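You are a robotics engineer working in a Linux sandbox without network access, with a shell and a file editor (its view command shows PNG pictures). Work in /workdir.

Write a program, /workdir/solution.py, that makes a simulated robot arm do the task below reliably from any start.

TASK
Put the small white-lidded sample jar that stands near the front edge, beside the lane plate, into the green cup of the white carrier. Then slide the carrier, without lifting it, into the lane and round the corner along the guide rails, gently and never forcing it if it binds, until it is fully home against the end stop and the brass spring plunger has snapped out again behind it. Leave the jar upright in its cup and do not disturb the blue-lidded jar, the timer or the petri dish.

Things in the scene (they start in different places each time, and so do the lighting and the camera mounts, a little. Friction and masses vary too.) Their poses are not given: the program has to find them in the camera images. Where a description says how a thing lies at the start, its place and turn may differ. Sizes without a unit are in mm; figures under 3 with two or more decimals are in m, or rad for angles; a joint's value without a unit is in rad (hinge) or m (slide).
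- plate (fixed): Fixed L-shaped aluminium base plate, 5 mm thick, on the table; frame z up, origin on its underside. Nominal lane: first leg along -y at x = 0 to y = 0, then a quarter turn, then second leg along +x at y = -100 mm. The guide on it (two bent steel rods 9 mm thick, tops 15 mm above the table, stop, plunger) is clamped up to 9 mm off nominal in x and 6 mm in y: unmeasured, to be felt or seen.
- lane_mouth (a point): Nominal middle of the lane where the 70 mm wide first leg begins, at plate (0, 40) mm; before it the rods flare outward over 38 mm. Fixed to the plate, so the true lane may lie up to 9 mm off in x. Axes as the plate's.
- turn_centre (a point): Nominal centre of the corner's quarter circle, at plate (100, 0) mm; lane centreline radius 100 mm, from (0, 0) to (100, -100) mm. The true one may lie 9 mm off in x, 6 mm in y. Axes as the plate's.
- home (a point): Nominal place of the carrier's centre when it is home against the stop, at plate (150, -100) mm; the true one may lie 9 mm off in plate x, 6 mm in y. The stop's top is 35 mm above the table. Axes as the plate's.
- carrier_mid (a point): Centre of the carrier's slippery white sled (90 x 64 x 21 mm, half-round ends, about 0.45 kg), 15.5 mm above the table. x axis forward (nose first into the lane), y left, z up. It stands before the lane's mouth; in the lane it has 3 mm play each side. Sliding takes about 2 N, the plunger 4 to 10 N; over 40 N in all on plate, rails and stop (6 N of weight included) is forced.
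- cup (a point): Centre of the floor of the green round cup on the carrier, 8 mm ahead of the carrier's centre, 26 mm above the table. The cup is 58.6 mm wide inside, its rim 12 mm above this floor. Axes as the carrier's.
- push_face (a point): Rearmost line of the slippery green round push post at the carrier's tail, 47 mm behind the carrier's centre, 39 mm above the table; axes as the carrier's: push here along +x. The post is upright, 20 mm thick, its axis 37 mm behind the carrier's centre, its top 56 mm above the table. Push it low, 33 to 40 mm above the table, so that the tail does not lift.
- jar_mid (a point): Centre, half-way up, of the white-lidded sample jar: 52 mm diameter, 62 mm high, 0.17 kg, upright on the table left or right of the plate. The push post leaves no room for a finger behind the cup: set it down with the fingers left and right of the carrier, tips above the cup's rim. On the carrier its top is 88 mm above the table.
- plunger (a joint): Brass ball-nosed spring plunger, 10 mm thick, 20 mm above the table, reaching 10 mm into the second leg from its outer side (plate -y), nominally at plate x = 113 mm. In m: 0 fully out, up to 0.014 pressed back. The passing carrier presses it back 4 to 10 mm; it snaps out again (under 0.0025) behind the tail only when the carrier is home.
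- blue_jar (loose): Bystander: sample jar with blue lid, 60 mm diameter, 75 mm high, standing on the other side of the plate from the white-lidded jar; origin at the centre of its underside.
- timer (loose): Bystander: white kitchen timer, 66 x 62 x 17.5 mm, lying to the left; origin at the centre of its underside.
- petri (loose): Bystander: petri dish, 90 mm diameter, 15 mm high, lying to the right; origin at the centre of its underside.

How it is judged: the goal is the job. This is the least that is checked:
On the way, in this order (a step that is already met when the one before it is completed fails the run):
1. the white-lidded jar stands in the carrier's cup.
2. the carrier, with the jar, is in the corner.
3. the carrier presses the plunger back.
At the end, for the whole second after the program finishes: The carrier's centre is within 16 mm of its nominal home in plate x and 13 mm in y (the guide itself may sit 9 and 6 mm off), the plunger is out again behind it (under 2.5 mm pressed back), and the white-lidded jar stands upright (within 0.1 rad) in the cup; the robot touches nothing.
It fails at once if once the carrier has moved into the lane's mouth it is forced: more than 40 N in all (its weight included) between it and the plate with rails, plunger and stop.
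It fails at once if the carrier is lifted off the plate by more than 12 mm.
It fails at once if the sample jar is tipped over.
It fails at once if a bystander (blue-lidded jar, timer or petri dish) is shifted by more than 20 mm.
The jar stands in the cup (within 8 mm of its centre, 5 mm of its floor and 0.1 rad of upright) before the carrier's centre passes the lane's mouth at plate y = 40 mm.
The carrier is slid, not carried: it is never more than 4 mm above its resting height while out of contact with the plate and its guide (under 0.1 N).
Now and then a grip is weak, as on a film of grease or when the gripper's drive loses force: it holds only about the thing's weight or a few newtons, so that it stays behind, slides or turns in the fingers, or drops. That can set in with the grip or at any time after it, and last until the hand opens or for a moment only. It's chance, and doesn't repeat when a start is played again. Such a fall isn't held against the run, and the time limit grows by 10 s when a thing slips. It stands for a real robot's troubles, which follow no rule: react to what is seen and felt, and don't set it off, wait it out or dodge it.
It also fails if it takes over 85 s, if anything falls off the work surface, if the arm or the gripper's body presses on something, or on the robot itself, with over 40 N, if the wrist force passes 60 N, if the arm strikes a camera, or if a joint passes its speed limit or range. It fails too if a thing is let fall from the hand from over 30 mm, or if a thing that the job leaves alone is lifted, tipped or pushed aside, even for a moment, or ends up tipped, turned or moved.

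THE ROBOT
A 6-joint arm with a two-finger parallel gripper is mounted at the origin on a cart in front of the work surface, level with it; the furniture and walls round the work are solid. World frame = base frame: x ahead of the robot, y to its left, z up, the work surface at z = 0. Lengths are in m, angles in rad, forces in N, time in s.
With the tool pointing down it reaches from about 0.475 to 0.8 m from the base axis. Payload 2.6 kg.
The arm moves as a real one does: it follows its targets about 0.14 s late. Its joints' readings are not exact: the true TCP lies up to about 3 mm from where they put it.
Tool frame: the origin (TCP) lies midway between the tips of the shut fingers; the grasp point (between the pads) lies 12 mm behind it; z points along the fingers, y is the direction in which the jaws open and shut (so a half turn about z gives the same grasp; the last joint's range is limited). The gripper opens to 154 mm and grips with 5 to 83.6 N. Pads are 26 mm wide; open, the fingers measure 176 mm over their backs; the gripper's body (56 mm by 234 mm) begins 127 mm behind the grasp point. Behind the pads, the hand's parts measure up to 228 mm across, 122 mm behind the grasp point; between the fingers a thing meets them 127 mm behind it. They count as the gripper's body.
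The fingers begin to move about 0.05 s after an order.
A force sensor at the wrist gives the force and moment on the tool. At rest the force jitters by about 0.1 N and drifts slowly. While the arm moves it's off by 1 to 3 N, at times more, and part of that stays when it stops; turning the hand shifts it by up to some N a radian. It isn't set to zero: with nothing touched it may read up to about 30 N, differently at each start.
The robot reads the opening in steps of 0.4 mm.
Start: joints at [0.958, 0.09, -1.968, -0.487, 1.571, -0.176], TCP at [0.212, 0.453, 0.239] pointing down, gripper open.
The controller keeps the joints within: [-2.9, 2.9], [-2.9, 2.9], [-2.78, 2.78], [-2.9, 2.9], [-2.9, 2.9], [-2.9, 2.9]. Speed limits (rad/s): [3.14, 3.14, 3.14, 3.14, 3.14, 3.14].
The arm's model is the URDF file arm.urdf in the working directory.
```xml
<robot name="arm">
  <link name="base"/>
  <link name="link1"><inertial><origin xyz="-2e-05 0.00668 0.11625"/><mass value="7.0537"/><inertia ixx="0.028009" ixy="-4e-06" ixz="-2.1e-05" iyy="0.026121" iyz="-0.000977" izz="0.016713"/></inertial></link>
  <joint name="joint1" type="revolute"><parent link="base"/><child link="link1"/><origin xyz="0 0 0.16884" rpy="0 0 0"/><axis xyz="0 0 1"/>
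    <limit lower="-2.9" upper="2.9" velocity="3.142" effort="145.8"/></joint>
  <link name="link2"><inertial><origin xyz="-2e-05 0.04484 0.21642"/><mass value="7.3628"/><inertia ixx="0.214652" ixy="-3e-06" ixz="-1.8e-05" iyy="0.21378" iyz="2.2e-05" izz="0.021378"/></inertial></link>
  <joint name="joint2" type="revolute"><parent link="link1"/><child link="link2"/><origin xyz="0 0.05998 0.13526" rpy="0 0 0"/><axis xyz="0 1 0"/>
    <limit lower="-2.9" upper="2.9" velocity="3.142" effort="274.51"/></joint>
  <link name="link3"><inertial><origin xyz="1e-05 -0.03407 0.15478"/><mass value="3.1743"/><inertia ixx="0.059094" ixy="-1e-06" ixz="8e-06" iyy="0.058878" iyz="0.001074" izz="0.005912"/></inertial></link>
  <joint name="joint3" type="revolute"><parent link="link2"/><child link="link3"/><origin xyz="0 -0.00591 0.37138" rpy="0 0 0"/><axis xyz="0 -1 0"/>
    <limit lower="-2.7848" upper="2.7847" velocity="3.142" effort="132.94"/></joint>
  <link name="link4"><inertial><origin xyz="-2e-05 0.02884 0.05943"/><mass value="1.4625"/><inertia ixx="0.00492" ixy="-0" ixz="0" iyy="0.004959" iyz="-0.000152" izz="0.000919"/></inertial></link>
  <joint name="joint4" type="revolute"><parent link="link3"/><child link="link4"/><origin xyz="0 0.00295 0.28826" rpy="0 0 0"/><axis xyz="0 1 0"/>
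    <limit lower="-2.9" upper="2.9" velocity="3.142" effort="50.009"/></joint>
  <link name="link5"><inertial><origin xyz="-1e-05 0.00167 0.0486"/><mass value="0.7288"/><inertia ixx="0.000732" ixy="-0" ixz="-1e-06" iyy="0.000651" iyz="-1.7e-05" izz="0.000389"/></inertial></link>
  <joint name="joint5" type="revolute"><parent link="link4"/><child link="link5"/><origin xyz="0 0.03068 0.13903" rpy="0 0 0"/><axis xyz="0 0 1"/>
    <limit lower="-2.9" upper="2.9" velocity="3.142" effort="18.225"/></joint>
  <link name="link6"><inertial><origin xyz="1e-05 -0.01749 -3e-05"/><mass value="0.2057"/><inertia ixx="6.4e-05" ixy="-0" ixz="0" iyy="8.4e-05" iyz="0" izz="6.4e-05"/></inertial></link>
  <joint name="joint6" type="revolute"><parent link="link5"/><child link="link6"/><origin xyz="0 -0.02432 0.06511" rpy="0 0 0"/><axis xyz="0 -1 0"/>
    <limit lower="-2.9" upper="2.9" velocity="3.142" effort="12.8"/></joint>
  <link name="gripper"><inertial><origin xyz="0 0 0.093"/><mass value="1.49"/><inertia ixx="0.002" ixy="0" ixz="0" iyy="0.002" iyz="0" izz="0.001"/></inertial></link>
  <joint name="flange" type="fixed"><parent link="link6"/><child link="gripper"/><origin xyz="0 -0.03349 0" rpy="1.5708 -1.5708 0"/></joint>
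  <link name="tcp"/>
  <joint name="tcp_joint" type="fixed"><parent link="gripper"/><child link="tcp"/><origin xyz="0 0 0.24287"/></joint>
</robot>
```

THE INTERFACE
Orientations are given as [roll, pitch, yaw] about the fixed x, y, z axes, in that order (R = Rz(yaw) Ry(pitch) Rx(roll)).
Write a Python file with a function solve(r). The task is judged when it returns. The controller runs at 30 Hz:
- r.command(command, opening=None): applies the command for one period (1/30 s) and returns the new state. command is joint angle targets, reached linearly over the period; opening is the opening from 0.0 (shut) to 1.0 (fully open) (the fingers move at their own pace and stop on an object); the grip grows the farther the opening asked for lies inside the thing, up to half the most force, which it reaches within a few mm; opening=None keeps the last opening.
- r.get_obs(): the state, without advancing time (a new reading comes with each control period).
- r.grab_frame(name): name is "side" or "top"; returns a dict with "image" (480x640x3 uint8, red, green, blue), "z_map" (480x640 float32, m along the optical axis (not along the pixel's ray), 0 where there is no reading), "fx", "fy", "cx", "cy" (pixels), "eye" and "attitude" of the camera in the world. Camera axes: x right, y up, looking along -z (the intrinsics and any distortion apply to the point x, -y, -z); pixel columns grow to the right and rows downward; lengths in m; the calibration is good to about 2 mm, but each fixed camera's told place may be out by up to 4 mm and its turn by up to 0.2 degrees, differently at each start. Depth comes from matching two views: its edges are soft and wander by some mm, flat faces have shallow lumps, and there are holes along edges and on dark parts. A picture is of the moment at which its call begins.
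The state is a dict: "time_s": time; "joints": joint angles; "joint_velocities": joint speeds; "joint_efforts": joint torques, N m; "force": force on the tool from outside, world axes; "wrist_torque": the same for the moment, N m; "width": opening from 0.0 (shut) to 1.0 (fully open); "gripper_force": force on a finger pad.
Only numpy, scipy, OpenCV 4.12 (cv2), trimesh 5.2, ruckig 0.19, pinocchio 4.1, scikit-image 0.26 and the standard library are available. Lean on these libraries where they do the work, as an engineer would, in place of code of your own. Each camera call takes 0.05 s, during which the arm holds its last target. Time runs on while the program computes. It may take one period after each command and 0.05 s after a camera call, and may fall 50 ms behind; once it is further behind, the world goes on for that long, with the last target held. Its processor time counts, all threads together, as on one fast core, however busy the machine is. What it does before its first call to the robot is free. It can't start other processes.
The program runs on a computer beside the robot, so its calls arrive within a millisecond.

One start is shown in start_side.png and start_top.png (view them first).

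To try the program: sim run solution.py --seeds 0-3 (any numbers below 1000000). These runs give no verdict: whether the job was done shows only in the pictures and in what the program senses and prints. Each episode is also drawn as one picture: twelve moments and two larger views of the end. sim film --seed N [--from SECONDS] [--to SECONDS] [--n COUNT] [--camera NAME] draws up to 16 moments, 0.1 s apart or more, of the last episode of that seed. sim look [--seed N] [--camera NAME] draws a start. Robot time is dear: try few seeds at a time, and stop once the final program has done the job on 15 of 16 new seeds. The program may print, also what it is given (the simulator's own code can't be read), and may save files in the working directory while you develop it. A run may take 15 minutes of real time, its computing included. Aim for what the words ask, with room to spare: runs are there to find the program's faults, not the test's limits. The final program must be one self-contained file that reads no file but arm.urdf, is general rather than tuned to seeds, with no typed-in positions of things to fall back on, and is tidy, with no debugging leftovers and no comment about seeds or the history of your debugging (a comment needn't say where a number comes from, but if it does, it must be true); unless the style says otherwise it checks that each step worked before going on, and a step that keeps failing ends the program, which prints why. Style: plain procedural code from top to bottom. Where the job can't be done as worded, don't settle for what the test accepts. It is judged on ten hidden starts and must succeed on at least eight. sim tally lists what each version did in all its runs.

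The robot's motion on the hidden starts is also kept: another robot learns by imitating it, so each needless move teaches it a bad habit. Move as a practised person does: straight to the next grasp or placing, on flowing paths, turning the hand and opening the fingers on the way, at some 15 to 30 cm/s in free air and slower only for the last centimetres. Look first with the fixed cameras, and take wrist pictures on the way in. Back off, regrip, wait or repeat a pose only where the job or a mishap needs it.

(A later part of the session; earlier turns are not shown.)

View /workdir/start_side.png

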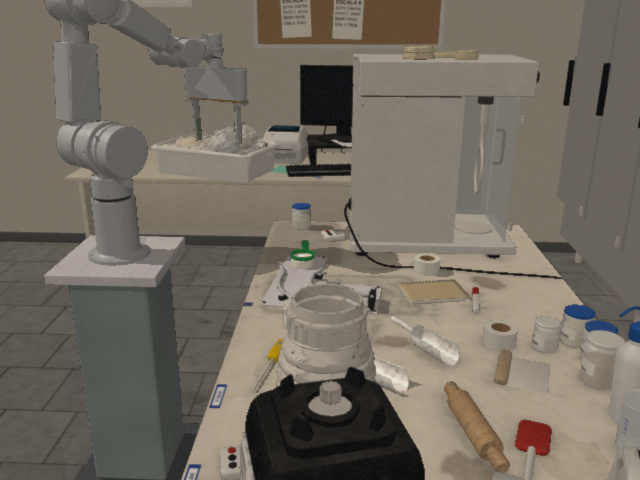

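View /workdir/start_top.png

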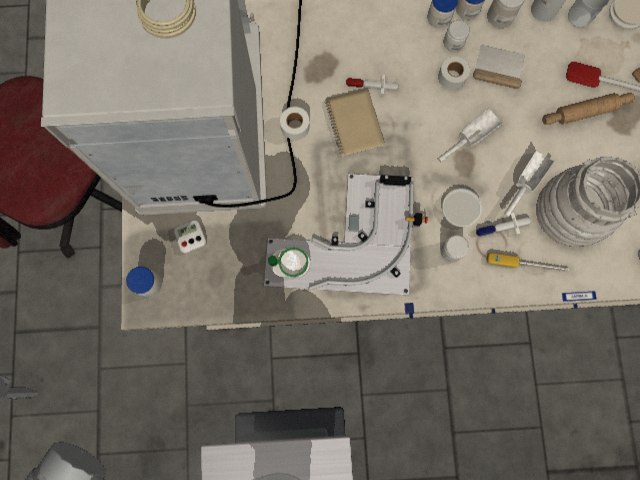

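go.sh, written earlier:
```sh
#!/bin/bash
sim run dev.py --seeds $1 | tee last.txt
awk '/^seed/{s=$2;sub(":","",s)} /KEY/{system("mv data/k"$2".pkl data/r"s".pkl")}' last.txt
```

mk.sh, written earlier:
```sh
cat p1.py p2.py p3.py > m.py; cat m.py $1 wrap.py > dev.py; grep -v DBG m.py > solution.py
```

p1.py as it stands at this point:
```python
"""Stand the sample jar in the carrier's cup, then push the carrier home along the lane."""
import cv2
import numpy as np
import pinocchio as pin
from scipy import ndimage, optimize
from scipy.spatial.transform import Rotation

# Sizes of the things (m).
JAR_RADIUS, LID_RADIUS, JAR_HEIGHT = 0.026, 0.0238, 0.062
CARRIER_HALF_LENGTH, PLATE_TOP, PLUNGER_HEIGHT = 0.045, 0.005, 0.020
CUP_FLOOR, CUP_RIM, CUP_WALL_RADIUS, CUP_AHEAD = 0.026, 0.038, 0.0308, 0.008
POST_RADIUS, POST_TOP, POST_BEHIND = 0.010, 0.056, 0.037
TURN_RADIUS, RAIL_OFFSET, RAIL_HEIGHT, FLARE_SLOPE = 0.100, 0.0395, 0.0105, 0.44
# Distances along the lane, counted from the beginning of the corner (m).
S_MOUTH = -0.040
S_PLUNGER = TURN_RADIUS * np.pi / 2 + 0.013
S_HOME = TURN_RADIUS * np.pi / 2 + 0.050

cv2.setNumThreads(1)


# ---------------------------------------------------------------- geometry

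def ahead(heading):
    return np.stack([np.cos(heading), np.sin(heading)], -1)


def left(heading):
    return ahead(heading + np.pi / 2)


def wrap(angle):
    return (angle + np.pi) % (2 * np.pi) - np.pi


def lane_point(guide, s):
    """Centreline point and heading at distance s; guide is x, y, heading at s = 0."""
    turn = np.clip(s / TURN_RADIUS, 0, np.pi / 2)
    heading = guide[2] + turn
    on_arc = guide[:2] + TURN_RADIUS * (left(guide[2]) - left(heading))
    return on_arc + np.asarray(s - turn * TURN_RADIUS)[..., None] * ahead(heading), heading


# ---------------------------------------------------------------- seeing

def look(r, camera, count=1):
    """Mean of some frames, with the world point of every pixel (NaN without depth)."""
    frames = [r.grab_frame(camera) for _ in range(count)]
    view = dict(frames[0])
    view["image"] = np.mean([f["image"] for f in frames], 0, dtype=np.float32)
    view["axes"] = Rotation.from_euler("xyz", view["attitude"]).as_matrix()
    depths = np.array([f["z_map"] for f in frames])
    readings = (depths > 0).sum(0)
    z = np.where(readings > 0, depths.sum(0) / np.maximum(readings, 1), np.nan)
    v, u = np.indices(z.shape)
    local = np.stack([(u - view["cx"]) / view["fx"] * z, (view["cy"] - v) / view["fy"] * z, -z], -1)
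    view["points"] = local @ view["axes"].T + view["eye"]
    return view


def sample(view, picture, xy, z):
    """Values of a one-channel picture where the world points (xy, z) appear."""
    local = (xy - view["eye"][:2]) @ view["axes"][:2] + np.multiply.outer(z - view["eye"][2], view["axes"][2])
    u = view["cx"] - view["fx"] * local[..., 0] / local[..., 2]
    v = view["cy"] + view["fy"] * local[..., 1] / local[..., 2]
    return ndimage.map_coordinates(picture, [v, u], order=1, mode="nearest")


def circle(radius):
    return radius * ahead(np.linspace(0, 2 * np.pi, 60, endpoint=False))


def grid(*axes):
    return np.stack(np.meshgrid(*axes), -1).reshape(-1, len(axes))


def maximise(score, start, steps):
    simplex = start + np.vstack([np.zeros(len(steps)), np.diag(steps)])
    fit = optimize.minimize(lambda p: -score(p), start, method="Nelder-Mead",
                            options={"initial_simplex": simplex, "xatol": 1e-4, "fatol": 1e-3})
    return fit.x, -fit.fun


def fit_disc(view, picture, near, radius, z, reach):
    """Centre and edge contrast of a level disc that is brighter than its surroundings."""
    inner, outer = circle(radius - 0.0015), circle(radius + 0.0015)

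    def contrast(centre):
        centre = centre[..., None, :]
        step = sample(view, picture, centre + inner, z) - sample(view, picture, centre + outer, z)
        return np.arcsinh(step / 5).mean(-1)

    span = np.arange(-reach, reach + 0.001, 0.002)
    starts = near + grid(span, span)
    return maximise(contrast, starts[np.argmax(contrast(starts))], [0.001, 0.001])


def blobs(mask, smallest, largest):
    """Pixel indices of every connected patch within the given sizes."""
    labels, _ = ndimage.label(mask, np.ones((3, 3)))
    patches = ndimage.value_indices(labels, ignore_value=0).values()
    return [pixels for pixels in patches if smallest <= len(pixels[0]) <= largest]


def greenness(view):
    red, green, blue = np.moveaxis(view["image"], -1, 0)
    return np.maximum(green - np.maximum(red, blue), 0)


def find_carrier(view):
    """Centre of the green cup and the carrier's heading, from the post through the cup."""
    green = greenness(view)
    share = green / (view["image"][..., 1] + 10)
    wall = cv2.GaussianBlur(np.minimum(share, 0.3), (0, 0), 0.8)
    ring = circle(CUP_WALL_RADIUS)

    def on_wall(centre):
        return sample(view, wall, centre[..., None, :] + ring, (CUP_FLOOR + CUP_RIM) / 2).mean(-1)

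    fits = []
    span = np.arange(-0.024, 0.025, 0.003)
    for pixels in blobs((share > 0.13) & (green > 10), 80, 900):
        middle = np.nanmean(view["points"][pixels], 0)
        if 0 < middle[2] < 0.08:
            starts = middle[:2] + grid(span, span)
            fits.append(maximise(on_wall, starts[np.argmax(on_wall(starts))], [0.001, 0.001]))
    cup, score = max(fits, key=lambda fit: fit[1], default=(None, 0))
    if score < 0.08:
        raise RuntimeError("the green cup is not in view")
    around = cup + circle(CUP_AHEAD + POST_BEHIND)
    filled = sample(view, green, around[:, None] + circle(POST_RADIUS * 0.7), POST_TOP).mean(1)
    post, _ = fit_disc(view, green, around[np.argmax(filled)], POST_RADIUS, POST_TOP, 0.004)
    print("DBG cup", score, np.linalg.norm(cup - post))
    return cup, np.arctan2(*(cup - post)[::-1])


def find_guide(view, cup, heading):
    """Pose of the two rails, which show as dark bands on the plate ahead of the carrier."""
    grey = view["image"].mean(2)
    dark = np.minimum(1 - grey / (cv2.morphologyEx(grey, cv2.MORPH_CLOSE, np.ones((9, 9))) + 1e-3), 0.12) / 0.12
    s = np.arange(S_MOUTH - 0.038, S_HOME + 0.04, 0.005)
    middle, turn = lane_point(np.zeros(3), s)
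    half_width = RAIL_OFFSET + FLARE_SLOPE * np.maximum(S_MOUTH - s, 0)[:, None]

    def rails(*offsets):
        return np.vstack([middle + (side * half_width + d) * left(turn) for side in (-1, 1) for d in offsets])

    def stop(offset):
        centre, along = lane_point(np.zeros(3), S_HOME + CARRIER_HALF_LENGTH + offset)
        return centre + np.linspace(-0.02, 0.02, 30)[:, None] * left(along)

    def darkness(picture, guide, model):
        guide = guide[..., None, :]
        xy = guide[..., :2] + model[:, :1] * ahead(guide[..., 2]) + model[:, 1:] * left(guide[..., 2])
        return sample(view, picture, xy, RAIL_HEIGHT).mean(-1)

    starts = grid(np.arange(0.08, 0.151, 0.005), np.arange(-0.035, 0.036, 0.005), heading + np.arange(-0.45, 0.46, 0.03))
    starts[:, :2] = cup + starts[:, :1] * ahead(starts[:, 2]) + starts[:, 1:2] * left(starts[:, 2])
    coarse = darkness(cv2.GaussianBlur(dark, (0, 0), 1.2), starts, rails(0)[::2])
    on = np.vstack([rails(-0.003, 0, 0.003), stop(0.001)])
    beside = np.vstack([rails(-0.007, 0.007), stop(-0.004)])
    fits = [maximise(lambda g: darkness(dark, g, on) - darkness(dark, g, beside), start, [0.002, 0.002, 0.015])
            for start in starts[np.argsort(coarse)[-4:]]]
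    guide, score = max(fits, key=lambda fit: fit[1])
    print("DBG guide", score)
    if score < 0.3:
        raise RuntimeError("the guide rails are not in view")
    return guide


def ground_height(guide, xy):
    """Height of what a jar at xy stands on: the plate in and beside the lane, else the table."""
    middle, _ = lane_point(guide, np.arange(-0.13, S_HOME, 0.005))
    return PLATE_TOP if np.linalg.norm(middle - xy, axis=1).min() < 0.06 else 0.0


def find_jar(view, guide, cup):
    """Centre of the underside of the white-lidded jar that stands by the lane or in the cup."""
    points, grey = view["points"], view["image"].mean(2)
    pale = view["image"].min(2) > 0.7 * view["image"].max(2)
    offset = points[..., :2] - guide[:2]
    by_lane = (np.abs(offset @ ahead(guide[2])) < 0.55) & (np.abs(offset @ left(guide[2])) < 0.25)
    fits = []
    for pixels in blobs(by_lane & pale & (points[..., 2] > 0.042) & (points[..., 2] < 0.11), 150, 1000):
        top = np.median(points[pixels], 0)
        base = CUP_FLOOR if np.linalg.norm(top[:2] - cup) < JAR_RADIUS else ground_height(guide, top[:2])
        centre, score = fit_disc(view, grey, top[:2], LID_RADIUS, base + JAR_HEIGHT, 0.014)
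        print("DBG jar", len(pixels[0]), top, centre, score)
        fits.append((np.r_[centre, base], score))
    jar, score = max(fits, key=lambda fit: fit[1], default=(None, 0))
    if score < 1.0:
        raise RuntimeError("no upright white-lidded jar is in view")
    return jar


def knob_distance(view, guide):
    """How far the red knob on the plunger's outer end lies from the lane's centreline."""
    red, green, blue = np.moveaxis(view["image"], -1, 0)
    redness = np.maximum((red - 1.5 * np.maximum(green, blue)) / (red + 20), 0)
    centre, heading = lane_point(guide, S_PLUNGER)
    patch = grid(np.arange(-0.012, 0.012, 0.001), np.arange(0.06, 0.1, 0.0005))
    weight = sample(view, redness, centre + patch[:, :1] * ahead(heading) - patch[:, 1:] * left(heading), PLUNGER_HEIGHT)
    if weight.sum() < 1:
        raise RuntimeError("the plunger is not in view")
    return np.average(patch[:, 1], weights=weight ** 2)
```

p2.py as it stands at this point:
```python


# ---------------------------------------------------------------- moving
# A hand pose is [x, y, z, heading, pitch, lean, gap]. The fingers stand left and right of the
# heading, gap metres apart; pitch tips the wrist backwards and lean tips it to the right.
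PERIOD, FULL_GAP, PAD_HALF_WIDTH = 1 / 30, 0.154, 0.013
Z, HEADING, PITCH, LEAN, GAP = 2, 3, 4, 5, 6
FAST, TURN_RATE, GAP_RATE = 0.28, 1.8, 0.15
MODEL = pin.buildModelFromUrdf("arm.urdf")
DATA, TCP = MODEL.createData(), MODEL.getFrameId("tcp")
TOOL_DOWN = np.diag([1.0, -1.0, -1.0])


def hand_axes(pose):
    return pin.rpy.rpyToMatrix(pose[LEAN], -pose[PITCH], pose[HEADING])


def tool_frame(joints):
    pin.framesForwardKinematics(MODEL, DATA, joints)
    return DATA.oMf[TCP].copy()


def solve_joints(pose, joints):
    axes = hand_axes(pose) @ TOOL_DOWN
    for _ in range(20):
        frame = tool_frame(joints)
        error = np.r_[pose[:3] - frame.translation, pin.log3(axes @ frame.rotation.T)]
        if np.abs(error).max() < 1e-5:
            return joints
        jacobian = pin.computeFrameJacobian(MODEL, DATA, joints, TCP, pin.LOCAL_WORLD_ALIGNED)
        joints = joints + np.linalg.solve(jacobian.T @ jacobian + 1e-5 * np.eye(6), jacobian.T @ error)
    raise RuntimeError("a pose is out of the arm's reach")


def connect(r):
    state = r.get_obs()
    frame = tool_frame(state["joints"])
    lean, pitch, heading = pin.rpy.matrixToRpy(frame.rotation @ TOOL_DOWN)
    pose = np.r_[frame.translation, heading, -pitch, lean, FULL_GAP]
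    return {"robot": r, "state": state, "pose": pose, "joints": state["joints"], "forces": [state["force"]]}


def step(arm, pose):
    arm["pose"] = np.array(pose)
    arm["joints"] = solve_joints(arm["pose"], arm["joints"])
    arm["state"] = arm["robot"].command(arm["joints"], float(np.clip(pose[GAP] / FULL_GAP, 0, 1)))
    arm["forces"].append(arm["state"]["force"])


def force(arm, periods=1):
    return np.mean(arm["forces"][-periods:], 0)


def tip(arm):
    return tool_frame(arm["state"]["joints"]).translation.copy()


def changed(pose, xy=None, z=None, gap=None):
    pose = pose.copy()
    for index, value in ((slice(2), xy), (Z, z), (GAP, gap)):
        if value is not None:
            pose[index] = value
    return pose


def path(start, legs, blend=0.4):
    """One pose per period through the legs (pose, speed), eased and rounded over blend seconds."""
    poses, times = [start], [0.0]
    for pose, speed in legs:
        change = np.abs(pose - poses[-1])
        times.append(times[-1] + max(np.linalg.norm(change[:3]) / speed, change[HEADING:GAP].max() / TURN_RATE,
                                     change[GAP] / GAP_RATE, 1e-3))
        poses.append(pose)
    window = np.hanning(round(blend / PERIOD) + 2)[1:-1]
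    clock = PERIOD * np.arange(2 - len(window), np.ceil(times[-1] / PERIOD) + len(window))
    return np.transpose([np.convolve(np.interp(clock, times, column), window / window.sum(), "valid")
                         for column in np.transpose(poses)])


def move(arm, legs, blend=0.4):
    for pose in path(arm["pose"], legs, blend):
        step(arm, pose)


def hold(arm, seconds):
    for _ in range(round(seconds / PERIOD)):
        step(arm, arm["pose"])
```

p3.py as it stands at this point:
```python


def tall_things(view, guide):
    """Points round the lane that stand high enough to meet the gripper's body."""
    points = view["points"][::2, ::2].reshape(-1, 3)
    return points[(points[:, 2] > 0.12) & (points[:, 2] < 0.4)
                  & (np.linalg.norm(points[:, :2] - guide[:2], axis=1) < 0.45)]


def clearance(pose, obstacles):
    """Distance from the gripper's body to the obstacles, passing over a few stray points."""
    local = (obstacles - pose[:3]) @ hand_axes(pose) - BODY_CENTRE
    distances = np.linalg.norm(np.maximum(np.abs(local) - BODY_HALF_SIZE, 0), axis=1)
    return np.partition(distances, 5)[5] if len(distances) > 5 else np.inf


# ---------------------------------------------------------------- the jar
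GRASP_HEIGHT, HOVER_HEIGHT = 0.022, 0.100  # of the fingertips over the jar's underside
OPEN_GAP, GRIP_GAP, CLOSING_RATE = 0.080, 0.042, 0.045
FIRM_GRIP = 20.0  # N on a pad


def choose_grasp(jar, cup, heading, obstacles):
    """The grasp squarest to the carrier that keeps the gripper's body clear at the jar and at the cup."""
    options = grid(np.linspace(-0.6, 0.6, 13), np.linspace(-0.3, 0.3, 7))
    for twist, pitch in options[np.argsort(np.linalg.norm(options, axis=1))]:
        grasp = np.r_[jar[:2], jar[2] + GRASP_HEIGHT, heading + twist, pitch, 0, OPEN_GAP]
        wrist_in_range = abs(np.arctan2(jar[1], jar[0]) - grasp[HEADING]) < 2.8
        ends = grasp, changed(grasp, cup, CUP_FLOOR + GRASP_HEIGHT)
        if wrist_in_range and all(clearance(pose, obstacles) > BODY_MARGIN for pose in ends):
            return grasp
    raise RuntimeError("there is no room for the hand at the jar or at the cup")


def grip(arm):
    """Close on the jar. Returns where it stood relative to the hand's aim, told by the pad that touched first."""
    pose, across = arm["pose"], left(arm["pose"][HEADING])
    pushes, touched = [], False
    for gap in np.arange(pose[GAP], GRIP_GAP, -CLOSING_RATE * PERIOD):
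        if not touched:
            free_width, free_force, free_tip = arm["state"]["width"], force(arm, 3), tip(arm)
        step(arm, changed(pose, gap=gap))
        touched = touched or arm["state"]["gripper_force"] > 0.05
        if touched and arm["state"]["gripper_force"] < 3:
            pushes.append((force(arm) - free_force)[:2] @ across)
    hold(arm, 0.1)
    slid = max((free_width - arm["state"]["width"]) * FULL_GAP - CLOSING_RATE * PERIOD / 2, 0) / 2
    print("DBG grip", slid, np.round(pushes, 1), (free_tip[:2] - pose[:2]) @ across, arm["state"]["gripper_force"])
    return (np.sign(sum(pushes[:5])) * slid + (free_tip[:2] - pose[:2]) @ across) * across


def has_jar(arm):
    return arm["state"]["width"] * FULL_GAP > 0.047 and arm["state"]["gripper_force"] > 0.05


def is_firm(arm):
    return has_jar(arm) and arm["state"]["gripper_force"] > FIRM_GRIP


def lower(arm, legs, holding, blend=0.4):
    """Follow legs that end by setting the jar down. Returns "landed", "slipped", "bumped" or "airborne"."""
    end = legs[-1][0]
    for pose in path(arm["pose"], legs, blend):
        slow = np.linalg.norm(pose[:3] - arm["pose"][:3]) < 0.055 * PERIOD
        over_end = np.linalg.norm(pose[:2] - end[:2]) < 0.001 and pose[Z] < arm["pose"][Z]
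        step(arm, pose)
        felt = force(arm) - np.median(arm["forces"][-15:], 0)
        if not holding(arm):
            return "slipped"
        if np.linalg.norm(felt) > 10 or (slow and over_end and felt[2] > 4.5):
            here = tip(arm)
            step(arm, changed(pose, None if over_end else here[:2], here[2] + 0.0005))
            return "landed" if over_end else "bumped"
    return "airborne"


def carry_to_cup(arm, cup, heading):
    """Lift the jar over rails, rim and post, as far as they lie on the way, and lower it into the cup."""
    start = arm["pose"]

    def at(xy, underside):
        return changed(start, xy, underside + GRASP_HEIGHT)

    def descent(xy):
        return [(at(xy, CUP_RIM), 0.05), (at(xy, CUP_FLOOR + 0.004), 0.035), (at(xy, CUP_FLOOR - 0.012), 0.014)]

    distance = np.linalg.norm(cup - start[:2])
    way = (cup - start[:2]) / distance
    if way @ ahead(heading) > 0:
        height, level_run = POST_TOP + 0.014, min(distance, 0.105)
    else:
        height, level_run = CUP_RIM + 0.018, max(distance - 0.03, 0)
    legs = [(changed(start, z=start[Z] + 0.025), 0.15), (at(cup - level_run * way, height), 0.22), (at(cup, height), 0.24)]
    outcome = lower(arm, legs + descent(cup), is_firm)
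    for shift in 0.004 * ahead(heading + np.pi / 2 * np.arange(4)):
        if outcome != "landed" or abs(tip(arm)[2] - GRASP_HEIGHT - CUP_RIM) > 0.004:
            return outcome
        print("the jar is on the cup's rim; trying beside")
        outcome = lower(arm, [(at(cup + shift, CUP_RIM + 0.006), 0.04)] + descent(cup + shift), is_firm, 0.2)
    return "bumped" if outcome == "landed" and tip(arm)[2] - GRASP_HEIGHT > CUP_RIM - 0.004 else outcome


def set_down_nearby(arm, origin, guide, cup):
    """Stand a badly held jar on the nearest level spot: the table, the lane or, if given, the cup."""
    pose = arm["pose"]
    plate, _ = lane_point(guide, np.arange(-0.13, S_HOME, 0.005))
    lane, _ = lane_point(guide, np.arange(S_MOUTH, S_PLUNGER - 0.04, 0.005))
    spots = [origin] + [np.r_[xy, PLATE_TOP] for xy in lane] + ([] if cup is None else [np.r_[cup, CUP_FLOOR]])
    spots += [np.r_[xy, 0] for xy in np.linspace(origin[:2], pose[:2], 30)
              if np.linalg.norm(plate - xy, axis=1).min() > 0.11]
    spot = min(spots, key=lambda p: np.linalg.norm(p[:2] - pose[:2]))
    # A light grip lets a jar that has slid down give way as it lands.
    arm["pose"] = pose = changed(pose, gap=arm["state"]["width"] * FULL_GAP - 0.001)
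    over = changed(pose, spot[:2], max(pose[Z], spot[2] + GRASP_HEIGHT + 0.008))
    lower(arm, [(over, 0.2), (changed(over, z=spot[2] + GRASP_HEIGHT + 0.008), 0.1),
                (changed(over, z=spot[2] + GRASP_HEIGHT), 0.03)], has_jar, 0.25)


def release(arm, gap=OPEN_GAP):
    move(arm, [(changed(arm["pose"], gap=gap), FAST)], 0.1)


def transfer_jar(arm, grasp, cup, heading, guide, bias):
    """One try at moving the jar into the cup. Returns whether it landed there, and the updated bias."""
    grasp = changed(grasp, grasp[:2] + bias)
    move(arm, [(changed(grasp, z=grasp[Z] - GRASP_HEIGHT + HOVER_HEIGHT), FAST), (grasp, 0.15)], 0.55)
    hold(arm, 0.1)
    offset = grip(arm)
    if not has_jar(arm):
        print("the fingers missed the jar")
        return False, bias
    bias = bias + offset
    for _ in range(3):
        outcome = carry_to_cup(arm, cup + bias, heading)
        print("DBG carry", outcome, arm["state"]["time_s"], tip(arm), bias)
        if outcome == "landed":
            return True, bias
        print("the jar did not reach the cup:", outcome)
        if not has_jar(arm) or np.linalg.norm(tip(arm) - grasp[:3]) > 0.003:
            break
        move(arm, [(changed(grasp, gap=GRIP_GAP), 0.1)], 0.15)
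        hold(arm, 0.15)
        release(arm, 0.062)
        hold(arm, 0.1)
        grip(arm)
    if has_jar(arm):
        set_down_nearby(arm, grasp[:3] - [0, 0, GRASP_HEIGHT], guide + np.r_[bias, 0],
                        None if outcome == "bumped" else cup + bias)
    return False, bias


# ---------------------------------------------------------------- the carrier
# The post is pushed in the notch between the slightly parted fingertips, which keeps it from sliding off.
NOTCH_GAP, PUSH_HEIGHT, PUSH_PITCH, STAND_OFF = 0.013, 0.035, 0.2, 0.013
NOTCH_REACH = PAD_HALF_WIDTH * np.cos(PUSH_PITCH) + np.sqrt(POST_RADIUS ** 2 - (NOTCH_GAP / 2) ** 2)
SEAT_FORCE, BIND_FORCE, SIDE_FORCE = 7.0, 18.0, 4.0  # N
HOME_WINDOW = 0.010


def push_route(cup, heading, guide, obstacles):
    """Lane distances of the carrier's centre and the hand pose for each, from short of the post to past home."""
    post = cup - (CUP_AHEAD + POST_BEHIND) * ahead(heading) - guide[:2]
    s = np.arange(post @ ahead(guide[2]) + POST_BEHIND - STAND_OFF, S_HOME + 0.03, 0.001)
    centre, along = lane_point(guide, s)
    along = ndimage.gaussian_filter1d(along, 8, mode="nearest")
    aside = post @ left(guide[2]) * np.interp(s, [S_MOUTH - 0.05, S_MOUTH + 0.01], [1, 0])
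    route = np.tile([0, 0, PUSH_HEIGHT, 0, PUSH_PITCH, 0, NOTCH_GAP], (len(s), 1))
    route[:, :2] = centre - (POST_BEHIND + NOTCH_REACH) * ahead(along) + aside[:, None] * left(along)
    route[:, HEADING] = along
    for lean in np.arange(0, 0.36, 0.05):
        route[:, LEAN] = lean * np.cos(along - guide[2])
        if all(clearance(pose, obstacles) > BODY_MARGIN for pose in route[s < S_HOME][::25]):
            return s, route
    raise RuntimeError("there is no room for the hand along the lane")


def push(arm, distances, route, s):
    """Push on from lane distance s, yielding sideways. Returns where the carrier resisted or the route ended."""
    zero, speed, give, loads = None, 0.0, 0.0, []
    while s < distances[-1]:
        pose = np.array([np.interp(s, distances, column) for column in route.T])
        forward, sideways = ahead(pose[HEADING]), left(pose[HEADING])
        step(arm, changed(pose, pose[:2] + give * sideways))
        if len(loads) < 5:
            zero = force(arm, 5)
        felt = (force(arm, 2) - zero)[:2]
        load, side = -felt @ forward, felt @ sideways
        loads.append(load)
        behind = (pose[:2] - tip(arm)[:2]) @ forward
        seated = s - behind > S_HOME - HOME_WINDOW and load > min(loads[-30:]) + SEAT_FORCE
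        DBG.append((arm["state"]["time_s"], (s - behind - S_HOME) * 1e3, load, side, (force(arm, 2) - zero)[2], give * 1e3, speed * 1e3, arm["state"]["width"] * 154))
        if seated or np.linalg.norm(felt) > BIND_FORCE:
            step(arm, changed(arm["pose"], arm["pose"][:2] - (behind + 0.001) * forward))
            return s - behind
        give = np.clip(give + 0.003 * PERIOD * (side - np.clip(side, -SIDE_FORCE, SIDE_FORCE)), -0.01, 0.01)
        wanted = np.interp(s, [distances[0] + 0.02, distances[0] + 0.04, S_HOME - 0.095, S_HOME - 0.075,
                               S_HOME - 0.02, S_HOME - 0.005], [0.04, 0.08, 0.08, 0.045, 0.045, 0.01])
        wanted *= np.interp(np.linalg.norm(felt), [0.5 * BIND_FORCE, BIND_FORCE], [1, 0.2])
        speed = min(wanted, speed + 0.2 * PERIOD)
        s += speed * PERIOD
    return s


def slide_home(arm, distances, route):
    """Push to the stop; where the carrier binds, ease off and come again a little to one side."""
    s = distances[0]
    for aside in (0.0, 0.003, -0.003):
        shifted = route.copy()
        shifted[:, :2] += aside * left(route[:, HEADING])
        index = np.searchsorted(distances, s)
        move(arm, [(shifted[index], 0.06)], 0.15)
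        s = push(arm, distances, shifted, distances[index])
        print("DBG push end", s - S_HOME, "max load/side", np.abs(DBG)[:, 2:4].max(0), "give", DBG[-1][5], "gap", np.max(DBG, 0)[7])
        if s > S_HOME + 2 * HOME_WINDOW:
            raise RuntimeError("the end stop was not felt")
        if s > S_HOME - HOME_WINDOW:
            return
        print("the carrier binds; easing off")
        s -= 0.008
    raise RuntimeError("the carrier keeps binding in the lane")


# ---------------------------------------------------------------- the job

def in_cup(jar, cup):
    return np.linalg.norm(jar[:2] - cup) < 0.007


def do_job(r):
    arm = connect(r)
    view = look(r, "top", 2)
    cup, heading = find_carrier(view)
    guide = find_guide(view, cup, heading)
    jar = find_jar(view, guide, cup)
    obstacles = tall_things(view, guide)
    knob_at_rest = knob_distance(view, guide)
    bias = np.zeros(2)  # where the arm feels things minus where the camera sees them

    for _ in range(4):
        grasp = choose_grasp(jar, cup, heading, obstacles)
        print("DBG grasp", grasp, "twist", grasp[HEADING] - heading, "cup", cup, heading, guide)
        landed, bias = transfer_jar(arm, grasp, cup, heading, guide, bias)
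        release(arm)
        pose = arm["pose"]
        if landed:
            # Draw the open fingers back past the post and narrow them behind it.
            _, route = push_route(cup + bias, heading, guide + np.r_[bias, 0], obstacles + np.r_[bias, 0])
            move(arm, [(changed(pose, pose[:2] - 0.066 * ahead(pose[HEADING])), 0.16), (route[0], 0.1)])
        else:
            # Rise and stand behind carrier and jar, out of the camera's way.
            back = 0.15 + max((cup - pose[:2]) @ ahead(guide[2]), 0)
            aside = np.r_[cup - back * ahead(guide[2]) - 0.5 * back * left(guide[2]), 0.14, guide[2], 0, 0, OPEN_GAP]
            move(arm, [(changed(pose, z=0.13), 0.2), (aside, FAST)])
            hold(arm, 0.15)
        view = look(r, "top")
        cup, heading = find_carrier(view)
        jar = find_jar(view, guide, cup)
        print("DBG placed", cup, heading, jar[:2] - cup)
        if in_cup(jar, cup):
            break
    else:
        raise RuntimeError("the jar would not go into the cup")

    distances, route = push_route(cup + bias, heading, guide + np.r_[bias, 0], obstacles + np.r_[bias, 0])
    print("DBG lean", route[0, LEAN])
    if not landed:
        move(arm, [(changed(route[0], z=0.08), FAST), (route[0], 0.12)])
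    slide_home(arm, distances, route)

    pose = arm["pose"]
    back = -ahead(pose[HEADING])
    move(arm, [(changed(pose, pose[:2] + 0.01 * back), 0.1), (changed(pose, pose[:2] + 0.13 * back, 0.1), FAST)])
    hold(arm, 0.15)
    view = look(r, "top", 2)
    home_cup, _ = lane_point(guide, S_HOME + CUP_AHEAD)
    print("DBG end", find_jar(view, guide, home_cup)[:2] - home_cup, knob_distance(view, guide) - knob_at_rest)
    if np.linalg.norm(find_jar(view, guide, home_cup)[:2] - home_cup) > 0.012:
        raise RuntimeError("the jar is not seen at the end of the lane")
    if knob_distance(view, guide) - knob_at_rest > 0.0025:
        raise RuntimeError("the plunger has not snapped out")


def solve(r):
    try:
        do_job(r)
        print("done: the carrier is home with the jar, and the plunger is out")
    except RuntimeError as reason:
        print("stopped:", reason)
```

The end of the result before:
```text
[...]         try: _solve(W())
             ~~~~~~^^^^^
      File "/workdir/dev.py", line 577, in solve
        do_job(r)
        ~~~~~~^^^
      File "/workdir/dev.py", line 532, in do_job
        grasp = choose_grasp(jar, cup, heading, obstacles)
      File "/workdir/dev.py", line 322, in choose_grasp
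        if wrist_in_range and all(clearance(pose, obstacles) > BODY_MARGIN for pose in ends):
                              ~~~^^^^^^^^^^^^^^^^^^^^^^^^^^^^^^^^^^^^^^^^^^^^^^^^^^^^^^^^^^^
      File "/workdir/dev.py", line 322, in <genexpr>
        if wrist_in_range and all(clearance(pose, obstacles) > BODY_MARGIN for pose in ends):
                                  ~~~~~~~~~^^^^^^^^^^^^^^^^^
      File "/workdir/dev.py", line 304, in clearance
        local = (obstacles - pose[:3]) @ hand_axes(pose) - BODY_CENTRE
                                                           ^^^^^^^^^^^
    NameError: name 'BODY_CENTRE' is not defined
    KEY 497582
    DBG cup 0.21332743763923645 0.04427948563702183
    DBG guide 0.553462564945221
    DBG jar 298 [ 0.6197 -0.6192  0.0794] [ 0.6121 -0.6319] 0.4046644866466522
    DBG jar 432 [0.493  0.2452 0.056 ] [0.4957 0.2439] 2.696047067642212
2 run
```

```bash
cd /workdir; grep -q "^BODY_CENTRE" p2.py || sed -i 's/^MODEL = /BODY_CENTRE, BODY_HALF_SIZE, BODY_MARGIN = np.array([0, 0, 0.19]), np.array([0.028, 0.117, 0.056]), 0.012\nMODEL = /' p2.py; sh mk.sh
cat > t2.py <<'E'
from m import *
import m, v, time
m.print=lambda *a:0
np.set_printoptions(precision=3,suppress=True)
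class R:
    def __init__(s,fs): s.fs=list(fs)
    def grab_frame(s,n): return s.fs.pop()
for i in range(8):
    o,fs,s=v.load(i); r=R(fs)
    w=look(r,'top',2); cup,h=find_carrier(w); g=find_guide(w,cup,h); j=find_jar(w,g,cup); ob=tall_things(w,g)
    t=time.process_time();gr=choose_grasp(j,cup,h,ob);t1=time.process_time(); s,ro=push_route(cup,h,g,ob)
    print(i,cup,len(ob),round(gr[3]-h,2),gr[4],ro[0,5],round(clearance(ro[-25],ob),3),knob_distance(w,g),knob_distance(look(r,'top',2),g),round(t1-t,3),round(time.process_time()-t1,3))
E
python3 t2.py && ./go.sh 1,4
```

```text
0 [ 0.559 -0.039] 2056 0.0 0.0 0.35000000000000003 0.164 0.07331249360863273 0.07332527499300119 0.0 0.025
1 [0.505 0.054] 2149 0.0 0.0 0.0 0.078 0.0738714316438565 0.07386668652203614 0.0 0.015
2 [0.546 0.09 ] 2087 -0.3 -0.2 0.25 0.055 0.06809704504459566 0.06809095793008119 0.008 0.013
3 [0.497 0.081] 2060 0.0 0.0 0.0 0.083 0.07336673052747723 0.07335995591473193 0.0 0.014
Traceback (most recent call last):
  File "/workdir/t2.py", line 11, in <module>
    t=time.process_time();gr=choose_grasp(j,cup,h,ob);t1=time.process_time(); s,ro=push_route(cup,h,g,ob)
                                                                                   ~~~~~~~~~~^^^^^^^^^^^^
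  File "/workdir/m.py", line 467, in push_route
    raise RuntimeError("there is no room for the hand along the lane")
RuntimeError: there is no room for the hand along the lane
```

```bash
cd /workdir; python3 - <<'E'
def rep(s,a,b):
    assert s.count(a)==1,a
    return s.replace(a,b)
s=open('p1.py').read()
a=s.index("def knob_distance"); s=s[:a].rstrip()+"\n"
s=rep(s,"def find_guide",'''def knob_place(guide):
    centre, heading = lane_point(guide, S_PLUNGER)
    return centre - KNOB_OFFSET * left(heading)


def find_knob(view, guide):
    """Centre of the red knob on the plunger's outer end."""
    red, green, blue = np.moveaxis(view["image"], -1, 0)
    redness = np.maximum((red - 1.5 * np.maximum(green, blue)) / (red + 20), 0)
    span = np.arange(-0.02, 0.02, 0.0005)
    patch = knob_place(guide) + grid(span, span)
    weight = sample(view, redness, patch, PLUNGER_HEIGHT)
    if weight.sum() < 1:
        raise RuntimeError("the plunger is not in view")
    return np.average(patch, axis=0, weights=weight ** 2)


def find_guide''')
s=rep(s,'''    fits = [maximise(lambda g: darkness(dark, g, on) - darkness(dark, g, beside), start, [0.002, 0.002, 0.015])
            for start in starts[np.argsort(coarse)[-4:]]]
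''','''
    def match(guide):
        return darkness(dark, guide, on) - darkness(dark, guide, beside)

    steps = [0.002, 0.002, 0.015]
    fits = [maximise(match, start, steps) for start in starts[np.argsort(coarse)[-4:]]]
''')
s=rep(s,'''rails are not in view")
    return guide
''','''rails are not in view")
    # Shadows widen the rails to one side; the knob's colour is free of them.
    knob = find_knob(view, guide)
    return maximise(lambda g: match(g) - np.sum((knob_place(g) - knob) ** 2) / 0.005 ** 2, guide, steps)[0]
''')
s=rep(s,"PLUNGER_HEIGHT = 0.045, 0.005, 0.020","PLUNGER_HEIGHT, KNOB_OFFSET = 0.045, 0.005, 0.020, 0.0735")
open('p1.py','w').write(s)
s=open('p2.py').read()
s=rep(s,"return pin.rpy.rpyToMatrix(pose[LEAN], -pose[PITCH], pose[HEADING])",'return Rotation.from_euler("ZXY", pose[..., [HEADING, LEAN, PITCH]] * [1, 1, -1]).as_matrix()')
s=rep(s,"lean, pitch, heading = pin.rpy.matrixToRpy(frame.rotation @ TOOL_DOWN)",'heading, lean, pitch = Rotation.from_matrix(frame.rotation @ TOOL_DOWN).as_euler("ZXY")')
open('p2.py','w').write(s)
s=open('p3.py').read()
s=rep(s,"0.013, 0.035, 0.2, 0.013","0.013, 0.037, 0.2, 0.013")
s=rep(s,"NOTCH_REACH = PAD_HALF_WIDTH * np.cos(PUSH_PITCH) + ","NOTCH_REACH = ")
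a=s.index("    route = np.tile"); b=s.index("        if all(clearance(pose, obstacles) > BODY_MARGIN for pose in route")
s=s[:a]+'''    notch = centre - (POST_BEHIND + NOTCH_REACH) * ahead(along) + aside[:, None] * left(along)
    route = np.zeros((len(s), 7))
    route[:, HEADING], route[:, GAP] = along, NOTCH_GAP
    # The hand leans away from tall things as far as it must, and back far enough that only its tips push.
    for lean in np.arange(0, 0.56, 0.05):
        route[:, LEAN] = lean * np.cos(along - guide[2]) ** 2
        route[:, PITCH] = np.maximum(PUSH_PITCH, 0.75 * route[:, LEAN])
        route[:, :3] = np.c_[notch, np.full(len(s), PUSH_HEIGHT)] - PAD_HALF_WIDTH * hand_axes(route)[:, :, 0]
'''+s[b:]
s=rep(s,"move(arm, [(changed(pose, pose[:2] - 0.066 * ahead(pose[HEADING])), 0.16), (route[0], 0.1)])",
"past_jar = changed(route[0], cup + bias - 0.06 * ahead(heading), pose[Z], 0.06)\n            move(arm, [(past_jar, 0.13), (route[0], 0.1)])")
open('p3.py','w').write(s)
s=open('t2.py').read()
s=s.replace("knob_distance(w,g),knob_distance(look(r,'top',2),g)","(find_knob(w,g)-knob_place(g))*1e3,g,round(min(clearance(p,ob) for p in path(changed(gr,cup,.048),[(changed(ro[0],cup-.06*ahead(h),.048),.13)])),3)")
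open('t2.py','w').write(s)
E
sh mk.sh; python3 t2.py && ./go.sh 1,4
```

```text
0 [ 0.559 -0.039] 2055 0.0 0.0 0.4 0.164 [0.111 0.072] [ 0.535 -0.148 -1.814] 0.003 0.001 0.012
1 [0.505 0.054] 2149 0.0 0.0 0.0 0.078 [ 0.063 -0.134] [ 0.506 -0.06  -1.505] 0.032 0.001 0.007
2 [0.546 0.09 ] 2087 -0.3 -0.2 0.30000000000000004 0.052 [0.055 0.121] [ 0.525 -0.016 -1.783] 0.012 0.008 0.01
3 [0.497 0.081] 2060 0.0 0.0 0.0 0.083 [0.017 0.071] [ 0.484 -0.031 -1.625] 0.034 0.0 0.007
4 [0.556 0.07 ] 2140 -0.3 -0.3 0.45 0.066 [0.186 0.3  ] [ 0.53  -0.039 -1.797] 0.006 0.011 0.011
5 [ 0.522 -0.023] 2037 0.0 0.0 0.05 0.156 [ 0.029 -0.163] [ 0.496 -0.132 -1.723] 0.015 0.001 0.008
6 [ 0.531 -0.055] 2101 0.0 0.0 0.15000000000000002 0.173 [ 0.058 -0.389] [ 0.523 -0.168 -1.684] 0.016 0.001 0.008
7 [ 0.55  -0.064] 2012 0.0 0.0 0.30000000000000004 0.194 [ 0.006 -0.247] [ 0.519 -0.172 -1.809] 0.013 0.001 0.01
seed 1: stopped at 0.39 s: the program stopped with an error, or used up its computing time (0.39 s, 0.19 s of it while the program computed)
  peaks (forces smoothed over 0.04 s; joint_speed as a share of its limit): {'wrist_N': 0.04, 'joint_speed': 0.0}
  printed:
    Traceback (most recent call last):
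      File "/workdir/dev.py", line 611, in solve
        try: _solve(W())
             ~~~~~~^^^^^
      File "/workdir/dev.py", line 593, in solve
        do_job(r)
        ~~~~~~^^^
      File "/workdir/dev.py", line 543, in do_job
        knob_at_rest = knob_distance(view, guide)
                       ^^^^^^^^^^^^^
    NameError: name 'knob_distance' is not defined
    KEY 836921
    DBG cup 0.23078788816928864 0.04452875786236774
    DBG guide 0.5706361532211304
    DBG jar 406 [ 0.5229 -0.265   0.0538] [ 0.522  -0.2651] 2.775414228439331
seed 4: stopped at 0.38 s: the program stopped with an error, or used up its computing time (0.38 s, 0.18 s of it while the program computed)
  peaks (forces smoothed over 0.04 s; joint_speed as a share of its limit): {'wrist_N': 0.04, 'joint_speed': 0.0}
  printed:
    Traceback (most recent call last):
      File "/workdir/dev.py", line 611, in solve
        try: _solve(W())
             ~~~~~~^^^^^
      File "/workdir/dev.py", line 593, in solve
        do_job(r)
        ~~~~~~^^^
      File "/workdir/dev.py", line 543, in do_job
        knob_at_rest = knob_distance(view, guide)
                       ^^^^^^^^^^^^^
    NameError: name 'knob_distance' is not defined
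    KEY 497582
    DBG cup 0.21332743763923645 0.04427948563702183
    DBG guide 0.553462564945221
    DBG jar 286 [ 0.6204 -0.6192  0.0789] [ 0.6341 -0.6209] 0.4175432324409485
    DBG jar 432 [0.493  0.2452 0.056 ] [0.4957 0.2439] 2.696047067642212
2 run
```

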